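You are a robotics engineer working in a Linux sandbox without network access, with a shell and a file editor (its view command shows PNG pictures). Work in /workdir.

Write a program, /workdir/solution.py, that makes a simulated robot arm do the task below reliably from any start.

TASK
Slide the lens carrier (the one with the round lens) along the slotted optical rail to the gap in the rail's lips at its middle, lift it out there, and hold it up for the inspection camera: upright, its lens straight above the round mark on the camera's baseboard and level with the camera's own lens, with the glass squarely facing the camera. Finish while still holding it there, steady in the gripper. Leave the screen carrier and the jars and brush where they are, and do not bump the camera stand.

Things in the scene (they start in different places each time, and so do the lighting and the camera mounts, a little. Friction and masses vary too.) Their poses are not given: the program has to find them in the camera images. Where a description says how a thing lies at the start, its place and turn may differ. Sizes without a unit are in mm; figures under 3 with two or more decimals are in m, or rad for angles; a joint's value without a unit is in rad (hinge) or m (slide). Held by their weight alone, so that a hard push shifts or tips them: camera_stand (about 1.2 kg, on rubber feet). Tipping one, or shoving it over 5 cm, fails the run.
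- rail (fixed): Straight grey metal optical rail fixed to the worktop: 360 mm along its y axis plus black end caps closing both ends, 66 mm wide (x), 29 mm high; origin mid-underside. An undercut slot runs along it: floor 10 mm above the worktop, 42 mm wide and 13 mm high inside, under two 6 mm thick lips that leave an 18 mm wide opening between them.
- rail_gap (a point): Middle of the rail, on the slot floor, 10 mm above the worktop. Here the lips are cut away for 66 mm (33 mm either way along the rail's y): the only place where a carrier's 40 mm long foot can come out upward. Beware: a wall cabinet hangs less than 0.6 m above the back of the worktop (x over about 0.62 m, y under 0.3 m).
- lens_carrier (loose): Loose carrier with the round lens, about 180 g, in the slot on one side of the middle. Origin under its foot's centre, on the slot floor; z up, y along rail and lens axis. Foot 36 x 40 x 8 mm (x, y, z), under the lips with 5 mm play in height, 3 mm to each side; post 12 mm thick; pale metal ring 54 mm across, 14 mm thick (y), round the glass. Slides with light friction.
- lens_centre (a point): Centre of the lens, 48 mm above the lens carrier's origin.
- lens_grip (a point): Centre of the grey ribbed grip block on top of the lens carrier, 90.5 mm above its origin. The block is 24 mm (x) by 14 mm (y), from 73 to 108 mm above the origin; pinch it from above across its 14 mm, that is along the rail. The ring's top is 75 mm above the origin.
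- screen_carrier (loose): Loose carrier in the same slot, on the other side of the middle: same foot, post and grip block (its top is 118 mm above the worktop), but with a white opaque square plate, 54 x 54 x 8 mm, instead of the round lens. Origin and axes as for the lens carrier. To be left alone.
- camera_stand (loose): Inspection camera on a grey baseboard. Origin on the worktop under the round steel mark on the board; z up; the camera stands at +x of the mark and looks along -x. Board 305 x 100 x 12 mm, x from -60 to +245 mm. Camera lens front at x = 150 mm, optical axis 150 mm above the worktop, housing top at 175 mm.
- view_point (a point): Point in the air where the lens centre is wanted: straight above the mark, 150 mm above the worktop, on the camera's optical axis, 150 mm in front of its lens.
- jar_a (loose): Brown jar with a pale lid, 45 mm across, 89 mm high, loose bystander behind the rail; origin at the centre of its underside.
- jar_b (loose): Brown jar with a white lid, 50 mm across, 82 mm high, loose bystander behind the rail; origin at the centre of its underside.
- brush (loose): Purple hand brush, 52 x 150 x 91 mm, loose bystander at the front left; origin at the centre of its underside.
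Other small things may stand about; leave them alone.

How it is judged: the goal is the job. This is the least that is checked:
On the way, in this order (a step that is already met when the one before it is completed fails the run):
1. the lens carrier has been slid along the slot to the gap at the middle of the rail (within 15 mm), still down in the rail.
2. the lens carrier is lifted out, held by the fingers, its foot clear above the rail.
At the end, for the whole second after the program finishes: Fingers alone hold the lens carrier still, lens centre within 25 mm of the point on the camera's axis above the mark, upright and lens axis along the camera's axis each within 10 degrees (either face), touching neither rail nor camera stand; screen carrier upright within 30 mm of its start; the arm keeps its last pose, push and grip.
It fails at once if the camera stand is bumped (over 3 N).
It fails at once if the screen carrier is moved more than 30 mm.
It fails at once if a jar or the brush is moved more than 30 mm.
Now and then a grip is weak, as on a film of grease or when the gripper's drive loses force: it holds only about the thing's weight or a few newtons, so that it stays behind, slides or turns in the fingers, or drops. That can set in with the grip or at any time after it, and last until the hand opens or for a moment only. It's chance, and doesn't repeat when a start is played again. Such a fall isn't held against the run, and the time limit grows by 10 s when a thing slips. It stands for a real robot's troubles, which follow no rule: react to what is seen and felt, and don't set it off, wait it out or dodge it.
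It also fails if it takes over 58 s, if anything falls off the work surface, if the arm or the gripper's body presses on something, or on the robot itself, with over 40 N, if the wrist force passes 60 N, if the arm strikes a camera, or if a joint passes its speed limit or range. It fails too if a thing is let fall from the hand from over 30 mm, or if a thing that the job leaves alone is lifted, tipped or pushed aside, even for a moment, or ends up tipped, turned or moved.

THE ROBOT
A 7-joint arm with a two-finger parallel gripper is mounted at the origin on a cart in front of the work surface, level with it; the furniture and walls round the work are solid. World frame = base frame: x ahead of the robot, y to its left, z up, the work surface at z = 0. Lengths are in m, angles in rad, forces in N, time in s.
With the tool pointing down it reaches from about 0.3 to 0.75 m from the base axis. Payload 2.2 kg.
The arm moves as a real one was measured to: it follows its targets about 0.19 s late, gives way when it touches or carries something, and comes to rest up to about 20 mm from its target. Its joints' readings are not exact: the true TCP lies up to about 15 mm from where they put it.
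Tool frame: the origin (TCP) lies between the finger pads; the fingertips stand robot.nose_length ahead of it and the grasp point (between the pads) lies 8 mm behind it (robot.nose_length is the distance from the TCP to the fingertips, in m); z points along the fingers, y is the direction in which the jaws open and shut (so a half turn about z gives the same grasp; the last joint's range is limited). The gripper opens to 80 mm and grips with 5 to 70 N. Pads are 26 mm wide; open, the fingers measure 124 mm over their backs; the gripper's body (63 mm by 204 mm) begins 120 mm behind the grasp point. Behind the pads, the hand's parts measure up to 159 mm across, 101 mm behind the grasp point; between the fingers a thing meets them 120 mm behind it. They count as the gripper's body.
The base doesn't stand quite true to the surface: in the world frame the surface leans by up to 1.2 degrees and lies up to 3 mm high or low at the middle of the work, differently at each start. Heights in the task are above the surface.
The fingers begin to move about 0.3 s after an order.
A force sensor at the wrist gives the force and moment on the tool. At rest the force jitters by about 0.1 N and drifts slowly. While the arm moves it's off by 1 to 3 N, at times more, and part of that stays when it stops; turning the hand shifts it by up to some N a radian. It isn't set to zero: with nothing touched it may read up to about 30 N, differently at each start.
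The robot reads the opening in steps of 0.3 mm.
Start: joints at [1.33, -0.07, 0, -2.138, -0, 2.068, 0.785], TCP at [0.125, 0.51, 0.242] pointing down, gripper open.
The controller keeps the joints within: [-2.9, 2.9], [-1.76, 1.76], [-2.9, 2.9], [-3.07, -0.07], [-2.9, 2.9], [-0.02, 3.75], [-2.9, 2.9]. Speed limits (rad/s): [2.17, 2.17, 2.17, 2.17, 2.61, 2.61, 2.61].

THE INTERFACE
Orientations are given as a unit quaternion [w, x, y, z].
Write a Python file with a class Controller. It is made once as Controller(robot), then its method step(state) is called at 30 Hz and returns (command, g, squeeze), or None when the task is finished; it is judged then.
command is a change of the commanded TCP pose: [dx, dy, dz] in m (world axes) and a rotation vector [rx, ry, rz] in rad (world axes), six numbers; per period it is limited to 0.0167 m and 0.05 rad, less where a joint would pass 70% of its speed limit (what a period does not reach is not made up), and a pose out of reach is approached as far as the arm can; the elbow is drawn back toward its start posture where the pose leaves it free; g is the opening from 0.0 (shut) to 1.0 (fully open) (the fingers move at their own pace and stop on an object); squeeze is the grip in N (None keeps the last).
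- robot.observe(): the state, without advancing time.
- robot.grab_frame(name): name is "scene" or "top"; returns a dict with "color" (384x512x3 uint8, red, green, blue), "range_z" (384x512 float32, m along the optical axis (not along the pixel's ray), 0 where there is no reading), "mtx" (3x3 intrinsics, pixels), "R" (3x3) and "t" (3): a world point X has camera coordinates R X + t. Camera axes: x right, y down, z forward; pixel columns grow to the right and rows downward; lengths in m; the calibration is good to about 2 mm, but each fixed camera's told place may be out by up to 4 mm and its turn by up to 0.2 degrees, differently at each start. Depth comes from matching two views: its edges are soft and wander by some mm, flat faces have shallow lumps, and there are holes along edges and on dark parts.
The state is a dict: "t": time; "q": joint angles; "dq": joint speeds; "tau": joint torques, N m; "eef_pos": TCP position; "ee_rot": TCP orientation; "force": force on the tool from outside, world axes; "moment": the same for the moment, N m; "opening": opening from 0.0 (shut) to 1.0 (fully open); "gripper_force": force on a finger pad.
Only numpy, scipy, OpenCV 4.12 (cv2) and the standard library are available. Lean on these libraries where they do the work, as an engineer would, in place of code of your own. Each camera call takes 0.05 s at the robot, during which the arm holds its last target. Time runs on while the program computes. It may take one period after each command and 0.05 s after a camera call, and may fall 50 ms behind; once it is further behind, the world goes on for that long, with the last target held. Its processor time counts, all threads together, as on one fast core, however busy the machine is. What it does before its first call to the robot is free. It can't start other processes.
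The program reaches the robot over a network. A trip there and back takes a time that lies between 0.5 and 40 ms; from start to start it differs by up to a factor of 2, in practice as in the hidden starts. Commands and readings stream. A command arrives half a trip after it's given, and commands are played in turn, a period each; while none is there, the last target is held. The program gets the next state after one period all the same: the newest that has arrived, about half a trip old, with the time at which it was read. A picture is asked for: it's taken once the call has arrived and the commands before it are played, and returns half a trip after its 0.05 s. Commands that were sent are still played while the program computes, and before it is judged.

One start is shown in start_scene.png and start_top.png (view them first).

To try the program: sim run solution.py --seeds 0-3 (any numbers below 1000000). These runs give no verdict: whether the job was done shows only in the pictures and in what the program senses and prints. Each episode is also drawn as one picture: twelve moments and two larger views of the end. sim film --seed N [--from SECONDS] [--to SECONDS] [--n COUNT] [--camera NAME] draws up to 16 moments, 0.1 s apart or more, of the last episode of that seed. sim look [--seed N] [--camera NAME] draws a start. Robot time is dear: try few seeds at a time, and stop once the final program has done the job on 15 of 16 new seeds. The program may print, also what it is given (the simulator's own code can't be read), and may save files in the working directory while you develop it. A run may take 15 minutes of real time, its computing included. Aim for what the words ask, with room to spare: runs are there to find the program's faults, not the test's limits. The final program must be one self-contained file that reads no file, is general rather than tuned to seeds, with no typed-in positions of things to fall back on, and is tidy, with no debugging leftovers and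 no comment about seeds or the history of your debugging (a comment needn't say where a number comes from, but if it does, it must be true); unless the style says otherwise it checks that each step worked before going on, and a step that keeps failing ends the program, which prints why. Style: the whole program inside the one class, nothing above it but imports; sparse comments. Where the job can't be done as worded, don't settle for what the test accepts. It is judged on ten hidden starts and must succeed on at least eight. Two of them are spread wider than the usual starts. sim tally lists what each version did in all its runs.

View /workdir/start_scene.png

View /workdir/start_top.png

```bash
cd /workdir; ls -la; sim --help; sim run --help; sim look --help; sim film --help; nproc; python3 -V
```

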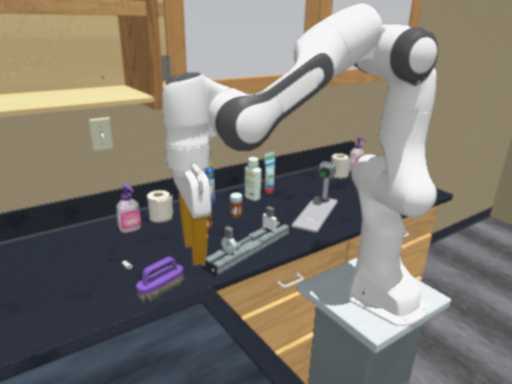

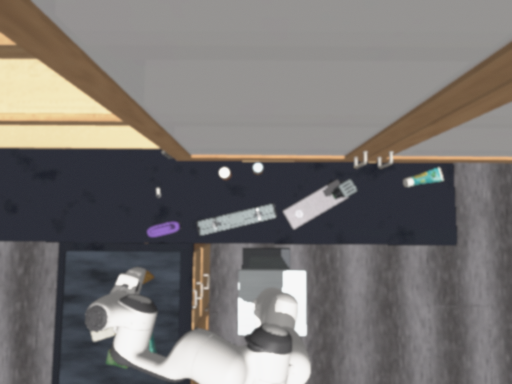

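```text
total 468
drwxr-xr-x  3 agent agent   4096 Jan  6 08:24 .
drwxr-xr-x 23 root  root    4096 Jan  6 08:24 ..
drwxr-xr-x  2 agent agent   4096 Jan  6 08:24 pics
-rw-r--r--  1 agent agent 258325 Jan  1  1970 start_scene.png
-rw-r--r--  1 agent agent 202379 Jan  1  1970 start_top.png
usage: sim [-h] {run,look,film,tally} ...

positional arguments:
  {run,look,film,tally}

options:
  -h, --help            show this help message and exit
usage: sim run [-h] [--seeds SEEDS] [--film] program

positional arguments:
  program

options:
  -h, --help     show this help message and exit
  --seeds SEEDS
  --film
usage: sim look [-h] [--seed SEED] [--camera CAMERA]

options:
  -h, --help       show this help message and exit
  --seed SEED
  --camera CAMERA
usage: sim film [-h] [--seed SEED] [--from START] [--to STOP] [--n N]
                [--camera CAMERA]

options:
  -h, --help       show this help message and exit
  --seed SEED
  --from START
  --to STOP
  --n N
  --camera CAMERA
4
Python 3.13.15
```

```bash
cd /workdir; mkdir -p data; cat > cap.py <<'E'
import numpy as np, pickle, os, time
class Controller:
    def __init__(s, robot):
        s.r=robot
        print([a for a in dir(robot) if not a.startswith('_')], robot.nose_length)
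        st=robot.observe()
        d={'state':st}
        for n in ('scene','top'):
            d[n]=[robot.grab_frame(n) for _ in range(3)]
        print(st, robot.observe()['t'])
        pickle.dump(d,open('data/cap_%d.pkl'%int(time.time()*1000),'wb'))
    def step(s,state):
        return None
E
sim run cap.py --seeds 0-7; ls data pics
```

```text
seed 0: ran (1.8 s)
  peaks (forces smoothed over 0.04 s; joint_speed as a share of its limit): {'wrist_N': 0.04, 'joint_speed': 0.0}
  printed:
    ['MotionError', 'grab_frame', 'nose_length', 'observe'] 0.011
    {'t': 0.0, 'q': array([ 1.32999112e+00, -6.42873832e-02,  1.65661398e-05, -2.13794590e+00,
           -6.35164577e-08,  2.06797074e+00,  7.85016352e-01]), 'dq': array([-0.00157298, -0.00064267, -0.00118437, -0.00012945,  0.00075467,
            0.00246645,  0.00015028]), 'tau': array([-8.78931317e-02, -2.90458408e+01, -1.52302054e-01,  2.30729426e+01,
            5.51135463e-01,  2.50471634e+00,  8.72582597e-03]), 'eef_pos': array([0.12508565, 0.50940387, 0.23907551]), 'ee_rot': array([ 0.00175531,  0.78691628,  0.61705323, -0.00223754]), 'force': array([  8.72707945,  17.0132347 , -28.51246344]), 'moment': array([ 0.45596275, -0.54936394, -0.19029629]), 'gripper_force': 0.0, 'opening': 0.9986086956521739} 0.4833
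seed 1: ran (1.82 s)
  peaks (forces smoothed over 0.04 s; joint_speed as a share of its limit): {'wrist_N': 0.05, 'joint_speed': 0.0}
  printed:
    ['MotionError', 'grab_frame', 'nose_length', 'observe'] 0.011
    {'t': 0.0, 'q': array([ 1.33000175e+00, -6.42344834e-02,  1.89959369e-06, -2.13794444e+00,
            2.65261724e-06,  2.06799995e+00,  7.84995650e-01]), 'dq': array([-0.00151856,  0.00049837,  0.00161043,  0.0010707 ,  0.00069617,
            0.00102522,  0.00091425]), 'tau': array([-4.65862814e-01, -2.86294790e+01, -5.44039898e-01,  2.31943473e+01,
            5.53663321e-01,  2.54373756e+00,  9.06428391e-03]), 'eef_pos': array([0.12508808, 0.50940786, 0.23905096]), 'ee_rot': array([ 0.00176084,  0.7869115 ,  0.61705926, -0.00224733]), 'force': array([  2.59979978, -16.04824754,  -7.34771146]), 'moment': array([-0.18863881,  0.03963001, -0.17085364]), 'gripper_force': 0.0, 'opening': 0.9986086956521739} 0.5083
seed 2: ran (1.77 s)
  peaks (forces smoothed over 0.04 s; joint_speed as a share of its limit): {'wrist_N': 0.05, 'joint_speed': 0.0}
  printed:
    ['MotionError', 'grab_frame', 'nose_length', 'observe'] 0.011
    {'t': 0.0, 'q': array([ 1.33001598e+00, -6.42863499e-02,  8.64874500e-06, -2.13794906e+00,
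           -8.81418104e-06,  2.06800832e+00,  7.85002462e-01]), 'dq': array([ 0.00114444,  0.00050147,  0.00095917, -0.00091212,  0.00065457,
            0.00036557,  0.00019312]), 'tau': array([ 3.47104165e-03, -2.91371485e+01, -6.39331389e-02,  2.30456940e+01,
            5.53980470e-01,  2.49669678e+00,  1.06506597e-03]), 'eef_pos': array([0.12508123, 0.50941519, 0.23907675]), 'ee_rot': array([ 0.00174784,  0.7869055 ,  0.61706704, -0.00222218]), 'force': array([ -0.65035738,  -6.25594524, -24.42312696]), 'moment': array([ 0.1753819 ,  0.3538626 , -0.09670976]), 'gripper_force': 0.0, 'opening': 0.9986086956521739} 0.4583
seed 3: ran (1.82 s)
  peaks (forces smoothed over 0.04 s; joint_speed as a share of its limit): {'wrist_N': 0.05, 'joint_speed': 0.0}
  printed:
    ['MotionError', 'grab_frame', 'nose_length', 'observe'] 0.011
    {'t': 0.0, 'q': array([ 1.33000604e+00, -6.42760772e-02, -2.10171801e-05, -2.13794582e+00,
            1.68879390e-05,  2.06799377e+00,  7.85005831e-01]), 'dq': array([ 0.00040225,  0.0013236 , -0.00018716, -0.00118822, -0.00028976,
           -0.00095748,  0.00011058]), 'tau': array([ 5.07739127e-01, -2.90284738e+01,  4.63694502e-01,  2.30670510e+01,
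            5.66853654e-01,  2.50937740e+00,  8.20880177e-03]), 'eef_pos': array([0.12509468, 0.50940776, 0.23907161]), 'ee_rot': array([ 0.00174483,  0.78692252,  0.6170453 , -0.00223825]), 'force': array([ 7.97836274, -0.12926646,  0.55525199]), 'moment': array([-0.00019076, -0.10878151, -0.06299978]), 'gripper_force': 0.0, 'opening': 0.9986086956521739} 0.5
seed 4: ran (1.82 s)
  peaks (forces smoothed over 0.04 s; joint_speed as a share of its limit): {'wrist_N': 0.03, 'joint_speed': 0.0}
  printed:
    ['MotionError', 'grab_frame', 'nose_length', 'observe'] 0.011
    {'t': 0.0, 'q': array([ 1.33000422e+00, -6.42298174e-02,  5.74777917e-06, -2.13792582e+00,
            4.76793833e-06,  2.06799397e+00,  7.84982730e-01]), 'dq': array([-5.40334516e-04, -1.35219357e-03, -7.33919430e-04, -6.32058868e-05,
            7.22613914e-04, -4.20579231e-04,  4.20540517e-05]), 'tau': array([-3.18108391e-01, -2.86121135e+01, -3.99432922e-01,  2.31977212e+01,
            5.49925226e-01,  2.55351215e+00, -4.83244585e-04]), 'eef_pos': array([0.12508573, 0.50941408, 0.23905661]), 'ee_rot': array([ 0.00175773,  0.78690589,  0.61706644, -0.00224469]), 'force': array([-19.74613125,  -1.56311775,  -6.02372631]), 'moment': array([ 0.0304697 ,  0.61406035, -0.21811848]), 'gripper_force': 0.0, 'opening': 0.9986086956521739} 0.5
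seed 5: ran (1.82 s)
  peaks (forces smoothed over 0.04 s; joint_speed as a share of its limit): {'wrist_N': 0.04, 'joint_speed': 0.0}
  printed:
    ['MotionError', 'grab_frame', 'nose_length', 'observe'] 0.011
    {'t': 0.0, 'q': array([ 1.33000681e+00, -6.43042203e-02,  3.09141600e-06, -2.13796892e+00,
            7.02700977e-06,  2.06798010e+00,  7.84979830e-01]), 'dq': array([-0.00077357, -0.00099223,  0.00056915,  0.00026768,  0.00069647,
           -0.00200568, -0.00105542]), 'tau': array([-1.16656814e-01, -2.92023204e+01, -1.88754566e-01,  2.30181473e+01,
            5.45600367e-01,  2.48968073e+00,  1.18694641e-02]), 'eef_pos': array([0.12508167, 0.50939956, 0.2390745 ]), 'ee_rot': array([ 0.00175151,  0.78690537,  0.61706715, -0.0022385 ]), 'force': array([  3.99293253, -20.04725918,  -3.88378562]), 'moment': array([-1.15670805, -0.39066523,  0.84327274]), 'gripper_force': 0.0, 'opening': 0.9986086956521739} 0.5
seed 6: ran (1.84 s)
  peaks (forces smoothed over 0.04 s; joint_speed as a share of its limit): {'wrist_N': 0.04, 'joint_speed': 0.0}
  printed:
    ['MotionError', 'grab_frame', 'nose_length', 'observe'] 0.011
    {'t': 0.0, 'q': array([ 1.32999033e+00, -6.42613499e-02,  2.68187602e-06, -2.13794502e+00,
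           -1.23148935e-05,  2.06800533e+00,  7.84998068e-01]), 'dq': array([ 1.05675604e-05, -5.27195684e-04, -6.27935163e-04,  4.36265297e-04,
            5.13676256e-04, -3.06044636e-04, -5.42685583e-05]), 'tau': array([-4.19801213e-01, -2.87597950e+01, -5.07355562e-01,  2.31514261e+01,
            5.40923935e-01,  2.53367259e+00,  4.28034640e-03]), 'eef_pos': array([0.12509767, 0.50940953, 0.23906525]), 'ee_rot': array([ 0.00175624,  0.78691335,  0.61705698, -0.00223081]), 'force': array([-8.97989322, 22.56426193,  2.5316369 ]), 'moment': array([0.59165442, 0.21026259, 0.22528293]), 'gripper_force': 0.0, 'opening': 0.9986086956521739} 0.525
seed 7: ran (1.75 s)
  peaks (forces smoothed over 0.04 s; joint_speed as a share of its limit): {'wrist_N': 0.06, 'joint_speed': 0.0}
  printed:
    ['MotionError', 'grab_frame', 'nose_length', 'observe'] 0.011
    {'t': 0.0, 'q': array([ 1.32999414e+00, -6.42949877e-02,  3.14639741e-07, -2.13797263e+00,
            5.01639230e-06,  2.06798379e+00,  7.84997561e-01]), 'dq': array([ 0.00021313,  0.00038272,  0.00162602, -0.00078315,  0.00093431,
            0.00068373, -0.00090436]), 'tau': array([ 1.65607201e-01, -2.92353057e+01,  8.63304987e-02,  2.30252168e+01,
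            5.52327264e-01,  2.48001729e+00,  8.85676790e-03]), 'eef_pos': array([0.12508964, 0.50939628, 0.23906826]), 'ee_rot': array([ 0.00175499,  0.7869153 ,  0.61705446, -0.00224165]), 'force': array([  4.72720084, -15.86148195,   1.78488633]), 'moment': array([-0.35093282, -0.0945151 ,  0.05355827]), 'gripper_force': 0.0, 'opening': 0.9986086956521739} 0.4417
8 run
data:
cap_1799223915048.pkl
cap_1799223915377.pkl
cap_1799223915394.pkl
cap_1799223915470.pkl
cap_1799223927885.pkl
cap_1799223928110.pkl
cap_1799223928455.pkl
cap_1799223929188.pkl

pics:
```

```bash
cd /workdir; cat > ren.py <<'E'
import pickle,glob,os,numpy as np
fx=[8.727,2.5998,-0.650,7.978,-19.746,3.993,-8.98,4.727]
for f in glob.glob('data/cap_*.pkl'):
    d=pickle.load(open(f,'rb')); i=int(np.argmin(abs(np.array(fx)-d['state']['force'][0]))); os.rename(f,'data/s%d.pkl'%i)
E
python3 ren.py; cat > v.py <<'E'
import pickle,numpy as np,cv2
np.set_printoptions(precision=3,suppress=True)
ims=[]
for i in range(8):
    d=pickle.load(open('data/s%d.pkl'%i,'rb'))
    for n in ('scene','top'):
        f=d[n][0]
        print(i,n,-f['R'].T@f['t'],f['R'][2],f['mtx'][0], np.nanstd(np.where(f['range_z']*d[n][1]['range_z']>0,f['range_z']-d[n][1]['range_z'],np.nan)))
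    a=d['scene'][0]['color'][130:330,130:400]; b=d['top'][0]['color'][120:270,160:400]
    ims.append(np.hstack([cv2.resize(a,(540,400),interpolation=cv2.INTER_CUBIC),cv2.resize(b,(640,400),interpolation=cv2.INTER_CUBIC)]))
cv2.imwrite('a.png',np.vstack(ims[:4])[...,::-1]);cv2.imwrite('b.png',np.vstack(ims[4:])[...,::-1])
E
python3 v.py; python3 -c "import matplotlib; print(1)"; ls -R run | head
```

View /workdir/a.png

View /workdir/b.png

```text
0 scene [-0.61   0.832  0.717] [ 0.748 -0.517 -0.415] [404.732   0.    251.32 ] 0.009710554
0 top [0.404 0.094 1.424] [ 0.087  0.01  -0.996] [298.019   0.    253.915] 0.007328477
1 scene [-0.583  0.859  0.727] [ 0.752 -0.507 -0.422] [404.732   0.    251.32 ] 0.009551858
1 top [0.429 0.1   1.419] [ 0.046 -0.009 -0.999] [298.019   0.    253.915] 0.0076530986
2 scene [-0.616  0.828  0.722] [ 0.754 -0.507 -0.418] [404.732   0.    251.32 ] 0.01018777
2 top [0.385 0.072 1.443] [ 0.087  0.016 -0.996] [298.019   0.    253.915] 0.007235993
3 scene [-0.619  0.846  0.7  ] [ 0.766 -0.507 -0.396] [404.732   0.    251.32 ] 0.009591602
3 top [0.377 0.083 1.435] [ 0.09   0.009 -0.996] [298.019   0.    253.915] 0.007262596
4 scene [-0.59   0.864  0.743] [ 0.742 -0.517 -0.428] [404.732   0.    251.32 ] 0.00971948
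4 top [0.424 0.102 1.419] [ 0.078 -0.012 -0.997] [298.019   0.    253.915] 0.007113069
5 scene [-0.604  0.855  0.72 ] [ 0.765 -0.506 -0.398] [404.732   0.    251.32 ] 0.009573402
5 top [0.382 0.073 1.444] [ 0.095  0.013 -0.995] [298.019   0.    253.915] 0.007507398
6 scene [-0.582  0.864  0.752] [ 0.746 -0.517 -0.421] [404.732   0.    251.32 ] 0.01007368
6 top [0.411 0.073 1.448] [ 0.067  0.009 -0.998] [298.019   0.    253.915] 0.0072135343
7 scene [-0.63   0.834  0.707] [ 0.769 -0.509 -0.387] [404.732   0.    251.32 ] 0.009651204
7 top [0.394 0.086 1.415] [ 0.077 -0.011 -0.997] [298.019   0.    253.915] 0.006903922
Traceback (most recent call last):
  File "<string>", line 1, in <module>
    import matplotlib; print(1)
    ^^^^^^^^^^^^^^^^^
ModuleNotFoundError: No module named 'matplotlib'
ls: cannot access 'run': No such file or directory
```

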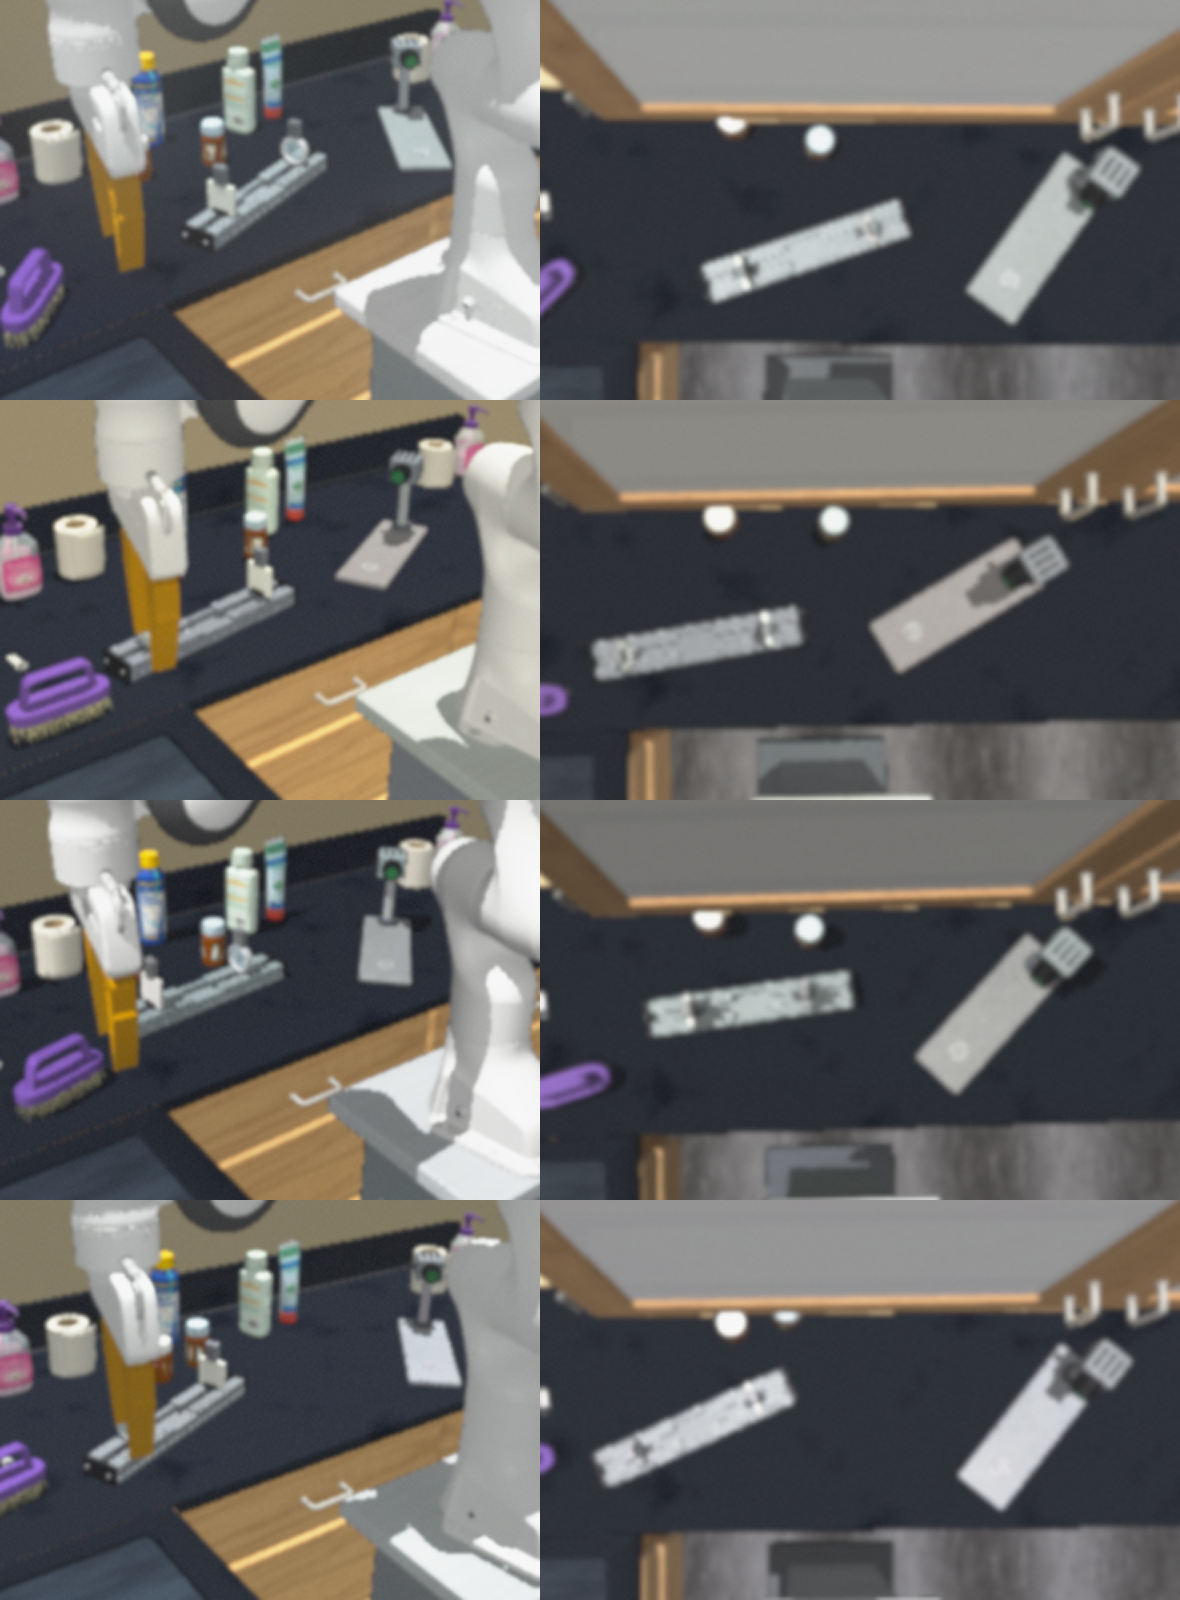

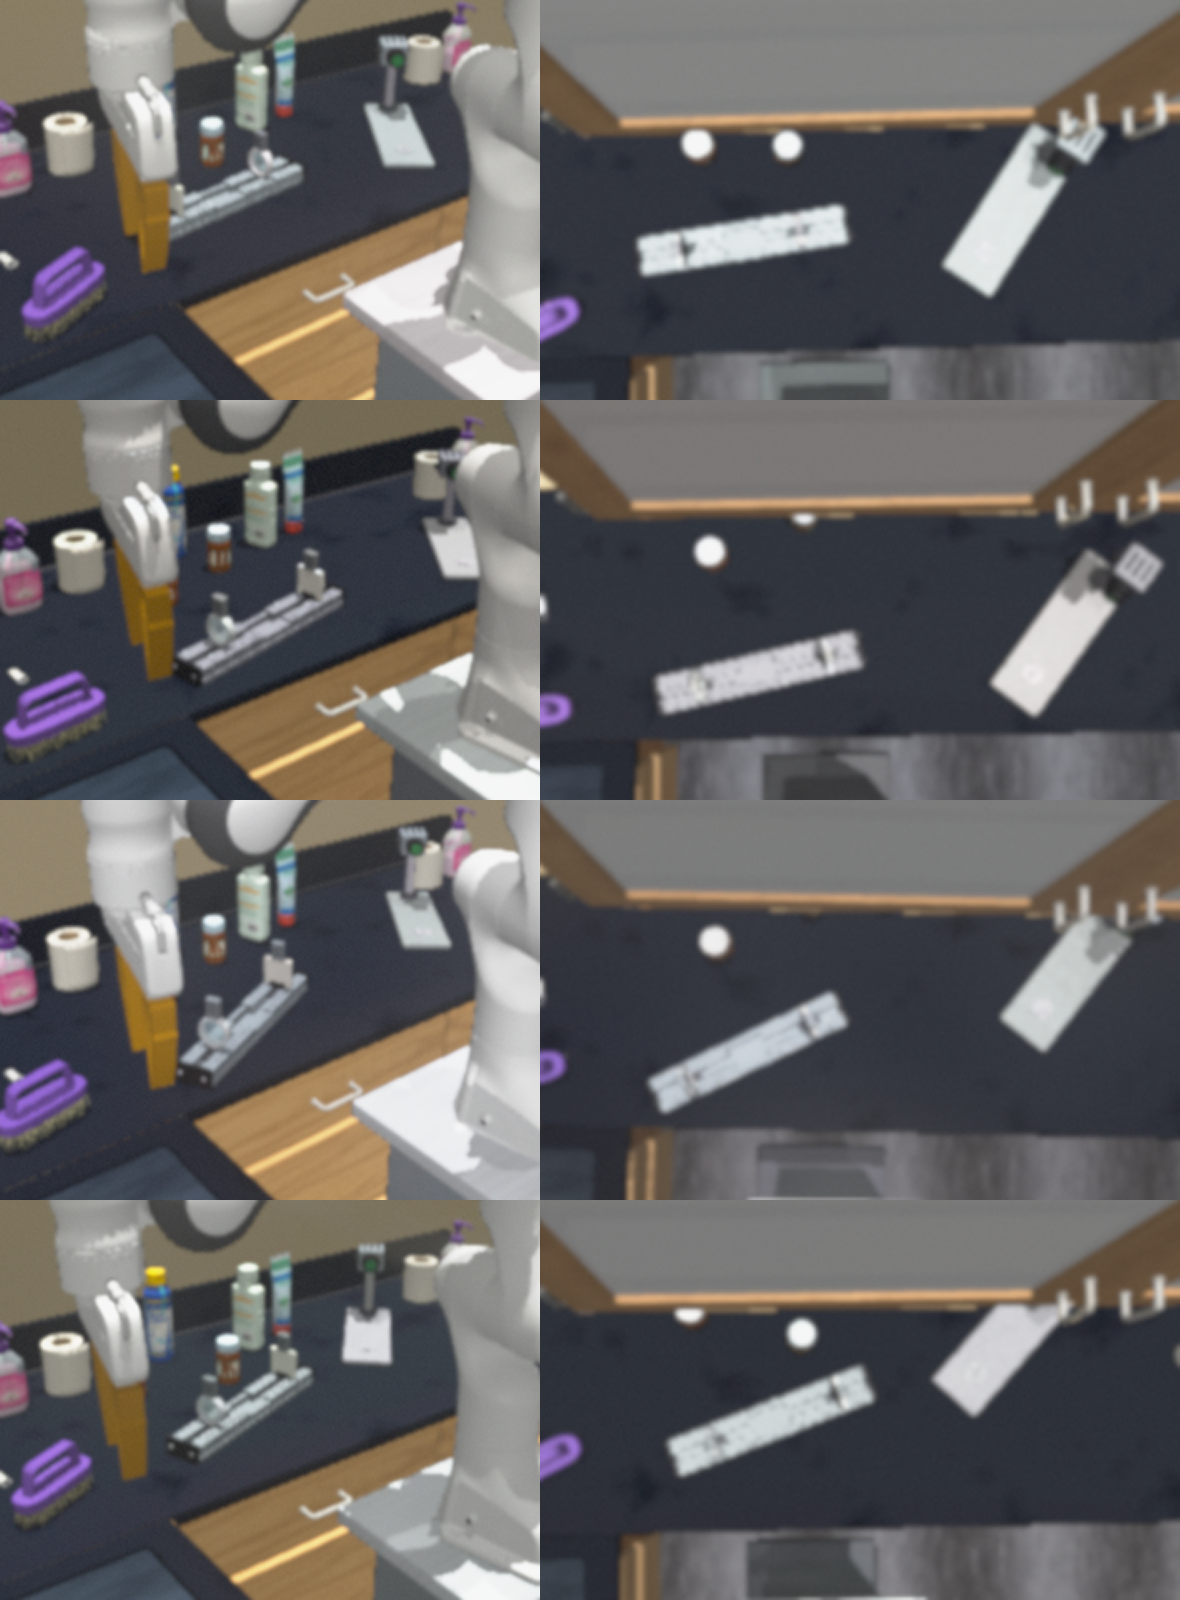

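```bash
cd /workdir; cat > v2.py <<'E'
import pickle,numpy as np,cv2
np.set_printoptions(precision=4,suppress=True)
def cloud(fs):
    f=fs[0]; Z=np.array([g['range_z'] for g in fs]); n=(Z>0).sum(0); z=Z.sum(0)/np.maximum(n,1)
    v,u=np.mgrid[:384,:512]; K=f['mtx']
    P=np.dstack([(u-K[0,2])/K[0,0]*z,(v-K[1,2])/K[1,1]*z,z])
    return (P-f['t'])@f['R'],n>0
ims=[]
for i in (0,5,6):
    d=pickle.load(open('data/s%d.pkl'%i,'rb'))
    row=[];row2=[]
    for n,sl in (('scene',np.s_[150:300,200:380]),('top',np.s_[130:260,180:390])):
        P,ok=cloud(d[n])
        print(d[n][0]['mtx'])
        h=cv2.applyColorMap(np.clip((P[...,2]+.02)/.16*255,0,255).astype(np.uint8),cv2.COLORMAP_TURBO); h[~ok]=0
        row.append(cv2.resize(h[sl],None,fx=4,fy=4,interpolation=cv2.INTER_NEAREST)[:520])
        row2.append(cv2.resize(np.mean([g['color'] for g in d[n]],0).astype(np.uint8)[sl][...,::-1],None,fx=4,fy=4,interpolation=cv2.INTER_NEAREST)[:520])
        m=ok&(abs(P[...,2])<.02)&(P[...,0]>.32)&(P[...,0]<.7)&(abs(P[...,1])<.6)
        Q=P[m]
        for k in range(5):
            A=np.c_[Q[:,:2]-[.45,0],np.ones(len(Q))];c=np.linalg.lstsq(A,Q[:,2],rcond=None)[0];r=Q[:,2]-A@c;Q=Q[abs(r)<2.5*r.std()]
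        print(n,c,r.std(),len(Q))
    if i!=6: ims+= [np.hstack(row2),np.hstack(row)]
cv2.imwrite('a.png',np.vstack(ims))
E
python3 v2.py
```

View /workdir/a.png

```text
[[404.7324   0.     251.3197]
 [  0.     404.7324 197.8184]
 [  0.       0.       1.    ]]
scene [-0.0067  0.0118  0.0021] 0.003536817369541792 9310
[[298.0195   0.     253.9153]
 [  0.     298.0195 195.17  ]
 [  0.       0.       1.    ]]
top [-0.0022  0.0109  0.0071] 0.002809662553642599 14454
[[404.7324   0.     251.3197]
 [  0.     404.7324 197.8184]
 [  0.       0.       1.    ]]
scene [-0.0023  0.0145  0.0012] 0.0027502307410159042 8645
[[298.0195   0.     253.9153]
 [  0.     298.0195 195.17  ]
 [  0.       0.       1.    ]]
top [-0.0023  0.0159 -0.0096] 0.003212545135025965 13605
[[404.7324   0.     251.3197]
 [  0.     404.7324 197.8184]
 [  0.       0.       1.    ]]
scene [-0.017   0.0012  0.0094] 0.0030680875871073616 9223
[[298.0195   0.     253.9153]
 [  0.     298.0195 195.17  ]
 [  0.       0.       1.    ]]
top [-0.0122  0.0018  0.005 ] 0.002756109365660095 14624
```

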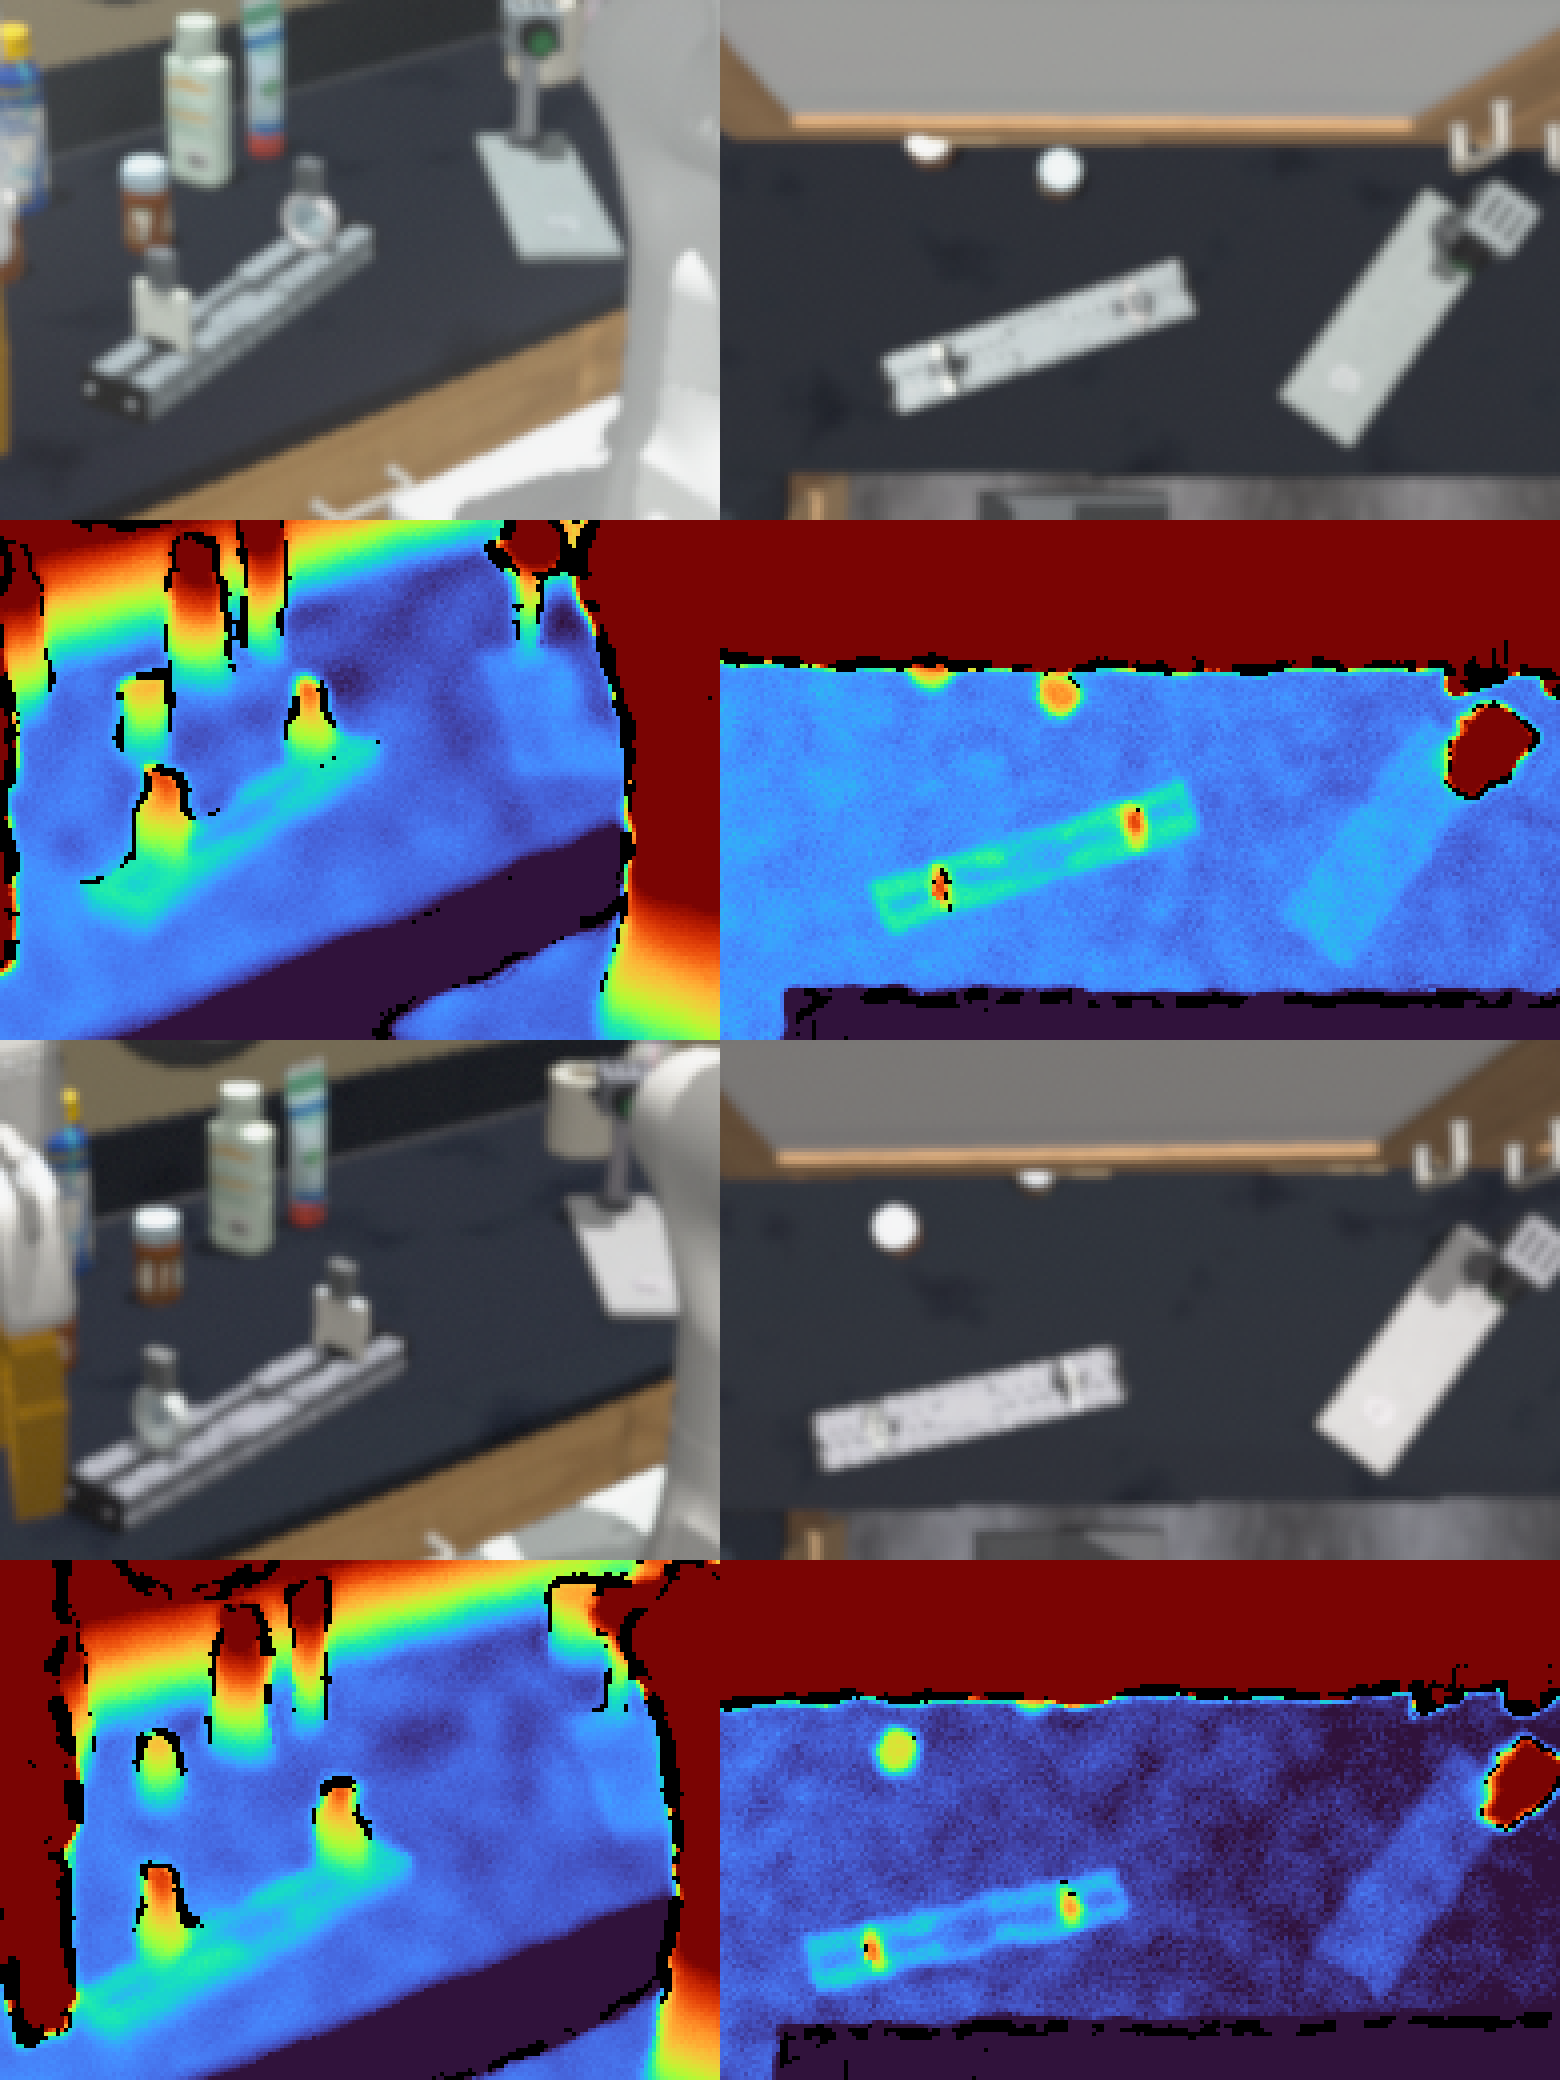

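```bash
cd /workdir; cat > per.py <<'E'
import numpy as np, cv2
from scipy.optimize import least_squares
from scipy.ndimage import map_coordinates, gaussian_filter1d
from scipy.special import ndtr
from scipy.spatial.transform import Rotation

class Per:
    @staticmethod
    def merge(frames):
        f = frames[0]
        depths = np.array([g["range_z"] for g in frames])
        count = (depths > 0).sum(0)
        depth = depths.sum(0) / np.maximum(count, 1)
        depth[count * 2 < len(frames)] = np.nan
        v, u = np.indices(depth.shape)
        rays = np.dstack([u, v, np.ones_like(u)]) @ (np.linalg.inv(f["mtx"]).T @ f["R"])
        rgb = np.mean([g["color"] for g in frames], 0, dtype=np.float32)
        return dict(rgb=rgb, grey=rgb.mean(2), depth=depth, rays=rays, eye=-f["R"].T @ f["t"], K=f["mtx"], R=f["R"], t=f["t"])
    @staticmethod
    def cloud(view):
        return view["eye"] + view["rays"] * view["depth"][..., None]
    @staticmethod
    def project(view, points):
        c = points @ view["R"].T + view["t"]
        p = c @ view["K"].T
        return p[..., 0] / p[..., 2], p[..., 1] / p[..., 2], c[..., 2]
    def sample(self, view, image, points):
        u, v, _ = self.project(view, points)
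        return map_coordinates(image, [v, u], order=1, mode="nearest")
    def fit_plane(self, view):
        p = self.cloud(view)[::2, ::2].reshape(-1, 3)
        p = p[(abs(p[:, 2]) < .03) & (p[:, 0] > .3) & (p[:, 0] < .75) & (abs(p[:, 1]) < .6)]
        a = np.c_[p[:, :2] - [.45, 0], np.ones(len(p))]
        keep = np.ones(len(p), bool)
        for _ in range(6):
            c = np.linalg.lstsq(a[keep], p[keep, 2], rcond=None)[0]
            r = p[:, 2] - a @ c
            keep = abs(r) < 2.2 * r[keep].std()
        return c
    def on_top(self, xy, h):
        xy=np.asarray(xy)
        z = (xy - [.45, 0]) @ self.plane[:2] + self.plane[2]
        return np.concatenate([xy, z[..., None]], -1) + h * self.up
    def height(self,p):
        return p[...,2]-(p[...,:2]-[.45,0])@self.plane[:2]-self.plane[2]
    def frame(self, yaw):
        x = np.array([np.cos(yaw), np.sin(yaw), 0.])
        x -= self.up * (x @ self.up); x /= np.linalg.norm(x)
        return np.column_stack([x, np.cross(self.up, x), self.up])
    def find_slab(self, top, length, width, h, dark, bright):
        cell = .005
        grid = np.stack(np.meshgrid(np.arange(.2, .8, cell), np.arange(-.7, .7, cell), indexing="ij"), -1)
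        pts = self.on_top(grid, h)
        level = self.sample(top, top["height"], pts)
        lit = self.sample(top, top["grey"], pts) > 1.8*dark
        ev = np.where(lit, np.where(abs(level - h) < .016, 1., 0.), -1.)
        ev[~(level < .15)] = 0
        ev[level<-.03]=-1
        ev=ev.astype(np.float32)
        k = np.arange(-45, 46) * cell
        best = (-np.inf,)
        for yaw in np.radians(np.arange(0, 180, 4)):
            a = abs(k[:, None] * np.cos(yaw) + k * np.sin(yaw)) - length / 2
            b = abs(-k[:, None] * np.sin(yaw) + k * np.cos(yaw)) - width / 2
            d = np.maximum(a, b)
            kern = (np.clip(-d / cell*2, -1, 1) * (d < .02)).astype(np.float32)
            s = cv2.filter2D(ev, -1, kern, borderType=cv2.BORDER_CONSTANT)/abs(kern).sum()
            i = np.unravel_index(s.argmax(), s.shape)
            if s[i] > best[0]: best = (s[i], grid[i], yaw)
        return best
    def refine(self, view, xy, yaw, h, x0, x1, width, xmax):
        rays=view['rays']
        p0=self.on_top(xy,h)
        pts=view['eye']+rays*(((p0-view['eye'])@self.up)/(rays@self.up))[...,None]
        near=np.linalg.norm(pts-p0,axis=2)<.3
        tall=cv2.dilate((~(view['height']<h+.03)).astype(np.uint8),np.ones((3,3)))>0
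        near&=~tall
        pts=pts[near]; g=view['grey'][near]
        def loc(v,pts): return (pts-self.on_top(v[:2],h))@self.frame(v[2])
        v=np.r_[xy,yaw,0,0,0]
        for _ in range(2):
            l=loc(v,pts); d=np.maximum(np.maximum(x0-l[:,0],l[:,0]-x1),abs(l[:,1])-width/2)
            m=(abs(d)<.013)&(l[:,0]<xmax)
            v[3]=np.median(g[m&(d>.005)]); v[4]=np.median(g[m&(d<-.005)])
            def res(v):
                l=loc(v,pts[m])
                c=ndtr((l[:,0]-x0+v[5])/.004)*ndtr((x1+v[5]-l[:,0])/.004)*ndtr((width/2+v[5]-abs(l[:,1]))/.004)
                return v[3]+(v[4]-v[3])*c-g[m]
            r=least_squares(res,v,loss='soft_l1',f_scale=8,x_scale=[.001,.001,.01,5,5,.001],max_nfev=15); v=r.x
        return v,np.median(abs(r.fun))

if __name__=='__main__':
    import pickle,time
    np.set_printoptions(precision=4,suppress=True,linewidth=150)
    for i in range(8):
        d=pickle.load(open('data/s%d.pkl'%i,'rb')); P=Per(); t=time.process_time()
        top=P.merge(d['top']); sc=P.merge(d['scene'])
        a,b=P.fit_plane(top),P.fit_plane(sc)
        P.plane=np.r_[.6*a[:2]+.4*b[:2],0]; P.up=np.r_[-P.plane[:2],1]; P.up/=np.linalg.norm(P.up)
        for v,c in ((top,a),(sc,b)):
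            v['depth']*=v['eye'][2]/(v['eye'][2]-c[2]); v['height']=P.height(P.cloud(v))
        dark=np.median(top['grey'][abs(top['height'])<.006])
        r=P.find_slab(top,.36,.066,.027,dark,0); s=P.find_slab(top,.305,.1,.012,dark,0)
        print(i,a,b,dark,'\n  ',r,s)
        print('   rail',*P.refine(top,r[1],r[2],.029,-.18,.18,.066,1))
        yaw=s[2]-np.pi if s[2]>np.pi/2 else s[2]
        xy=s[1]-.0925*np.array([np.cos(yaw),np.sin(yaw)])
        print('   board',*P.refine(top,xy,yaw,.012,-.06,.245,.1,.15))
        print('   board sc',*P.refine(sc,xy,yaw,.012,-.06,.245,.1,.15), time.process_time()-t)
        p=P.cloud(sc).reshape(-1,3); p=p[(p[:,0]>.55)&(p[:,0]<.7)&(p[:,2]>.35)&(p[:,1]<.25)&(p[:,1]>-.6)]
        print('   cab',np.percentile(p,[1,5,50],axis=0).ravel())
E
python3 per.py
```

```text
0 [-0.0026  0.0109  0.007 ] [-0.004   0.0133  0.0011] 51.111115 
   (np.float32(0.7973409), array([0.44, 0.08]), np.float64(1.8849555921538759)) (np.float32(0.78289044), array([ 0.46 , -0.325]), np.float64(2.5132741228718345))
   rail [  0.4403   0.0825   1.8999  55.2117 195.7793   0.0013] 3.801868897928763
   board [  0.3906  -0.2768  -0.632   56.2095 188.1436   0.0015] 3.479256731846533
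   board sc [  0.3697  -0.2677  -0.6305  68.2204 189.1844   0.0011] 3.086727981015386 1.4970061620000001
   cab [ 0.5655 -0.537   0.4872  0.5752 -0.2604  0.5089  0.5849  0.0578  0.6507]
1 [-0.0174  0.0008 -0.0029] [-0.0145  0.0013 -0.0046] 48.444447 
   (np.float32(0.78281635), array([0.425, 0.25 ]), np.float64(1.7453292519943295)) (np.float32(0.800029), array([ 0.48, -0.2 ]), np.float64(2.0943951023931953))
   rail [  0.4245   0.253    1.7299  50.3686 162.3735   0.0008] 3.8199581318070983
   board [  0.4376  -0.126   -1.0529  52.5217 168.386    0.0011] 3.106758738611635
   board sc [  0.4325  -0.1189  -1.0514  60.4678 173.3775   0.0011] 4.481468431373827 1.4132176289999996
   cab [ 0.5751 -0.4886  0.4863  0.5868 -0.2729  0.5081  0.5982  0.0331  0.6501]
2 [0.0028 0.0162 0.0005] [ 0.0037  0.0169 -0.0055] 47.333332 
   (np.float32(0.78867966), array([0.505, 0.17 ]), np.float64(1.6755160819145565)) (np.float32(0.79864895), array([ 0.475, -0.26 ]), np.float64(2.3736477827122884))
   rail [  0.5074   0.1692   1.6898  50.9681 174.0217   0.0008] 5.370223599766732
   board [  0.4127  -0.1999  -0.7777  51.7295 170.5109   0.0012] 3.1970106529573457
   board sc [  0.3878  -0.1761  -0.7736  48.1399 165.0622  -0.0002] 2.010446081670324 1.4209721689999997
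   cab [ 0.5586 -0.5675  0.4797  0.5669 -0.3878  0.5018  0.5757  0.0585  0.6529]
3 [ 0.0219  0.0032 -0.0085] [ 0.0228  0.0015 -0.0014] 51.222218 
   (np.float32(0.7519793), array([0.46, 0.27]), np.float64(1.9547687622336491)) (np.float32(0.7605), array([ 0.455, -0.325]), np.float64(2.443460952792061))
   rail [  0.4612   0.2684   1.987   56.4886 200.9138   0.0012] 5.66524312126208
   board [  0.3851  -0.2732  -0.6898  56.598  206.6111   0.001 ] 4.310571091991445
   board sc [  0.3779  -0.2607  -0.6907  62.2997 206.697    0.0006] 5.588008356093837 1.3631581630000005
   cab [ 0.5578 -0.5744  0.4922  0.5689 -0.4415  0.5153  0.5765  0.0517  0.6624]
4 [-0.0135 -0.0026 -0.0001] [-0.0087 -0.0057  0.0091] 54.555557 
   (np.float32(0.76596606), array([0.465, 0.175]), np.float64(1.6755160819145565)) (np.float32(0.74654824), array([ 0.505, -0.3  ]), np.float64(2.5132741228718345))
   rail [  0.4676   0.1717   1.6994  58.313  223.1795   0.0012] 4.302737830263808
   board [  0.4335  -0.2539  -0.6121  59.483  223.9883   0.0015] 3.4601953894220117
   board sc [  0.4395  -0.2551  -0.6058  66.9602 203.3863   0.001 ] 4.148841252828596 1.3924482740000004
   cab [ 0.5881 -0.5002  0.4923  0.5947 -0.2946  0.5128  0.6064  0.0292  0.6577]
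5 [-0.0008  0.0178 -0.0102] [0.001  0.0146 0.0008] 54.0 
   (np.float32(0.77425724), array([0.39 , 0.155]), np.float64(1.7453292519943295)) (np.float32(0.7599626), array([ 0.45, -0.39]), np.float64(2.443460952792061))
   rail [  0.3921   0.1523   1.7822  57.6635 198.8222   0.0009] 4.245645328524915
   board [  0.3811  -0.3369  -0.6628  58.1982 215.9818   0.001 ] 4.004202155738554
   board sc [  0.3819  -0.3212  -0.6622 131.8334 213.5629  -0.0106] 2.748719803109836 1.4529398150000006
   cab [ 0.5742 -0.5645  0.4845  0.5833 -0.3984  0.5107  0.5927  0.0389  0.6747]
6 [-0.0121  0.0019  0.0049] [-0.0167  0.0013  0.0091] 54.0 
   (np.float32(0.79190665), array([0.415, 0.16 ]), np.float64(2.0245819323134224)) (np.float32(0.7085091), array([ 0.57, -0.42]), np.float64(2.443460952792061))
   rail [  0.4141   0.1613   2.0425  60.8698 194.6345   0.0009] 4.2454940335586
   board [  0.5037  -0.3664  -0.6521  63.0431 198.2407   0.0011] 4.264103287890634
   board sc [  0.5032  -0.3619  -0.6538  70.3957 194.0047   0.001 ] 4.494067982737363 1.299270804999999
   cab [ 0.5944 -0.5313  0.4933  0.6016 -0.3391  0.5146  0.6121  0.0223  0.6722]
7 [0.012  0.0181 0.0004] [ 0.0155  0.0172 -0.003 ] 50.11111 
   (np.float32(0.7695748), array([0.47 , 0.105]), np.float64(1.9547687622336491)) (np.float32(0.60874045), array([ 0.61, -0.32]), np.float64(2.3736477827122884))
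   rail [  0.4692   0.1071   1.9291  54.4583 202.0788   0.001 ] 4.012330841875958
   board [  0.5492  -0.2583  -0.7468  55.8186 204.2191   0.0011] 4.216250410207792
   board sc [  0.5313  -0.2472  -0.7535  65.6011 216.5133   0.0004] 3.6115695014382254 1.2690952719999995
   cab [ 0.5584 -0.5746  0.4881  0.5658 -0.4656  0.5129  0.5753  0.0473  0.6823]
```

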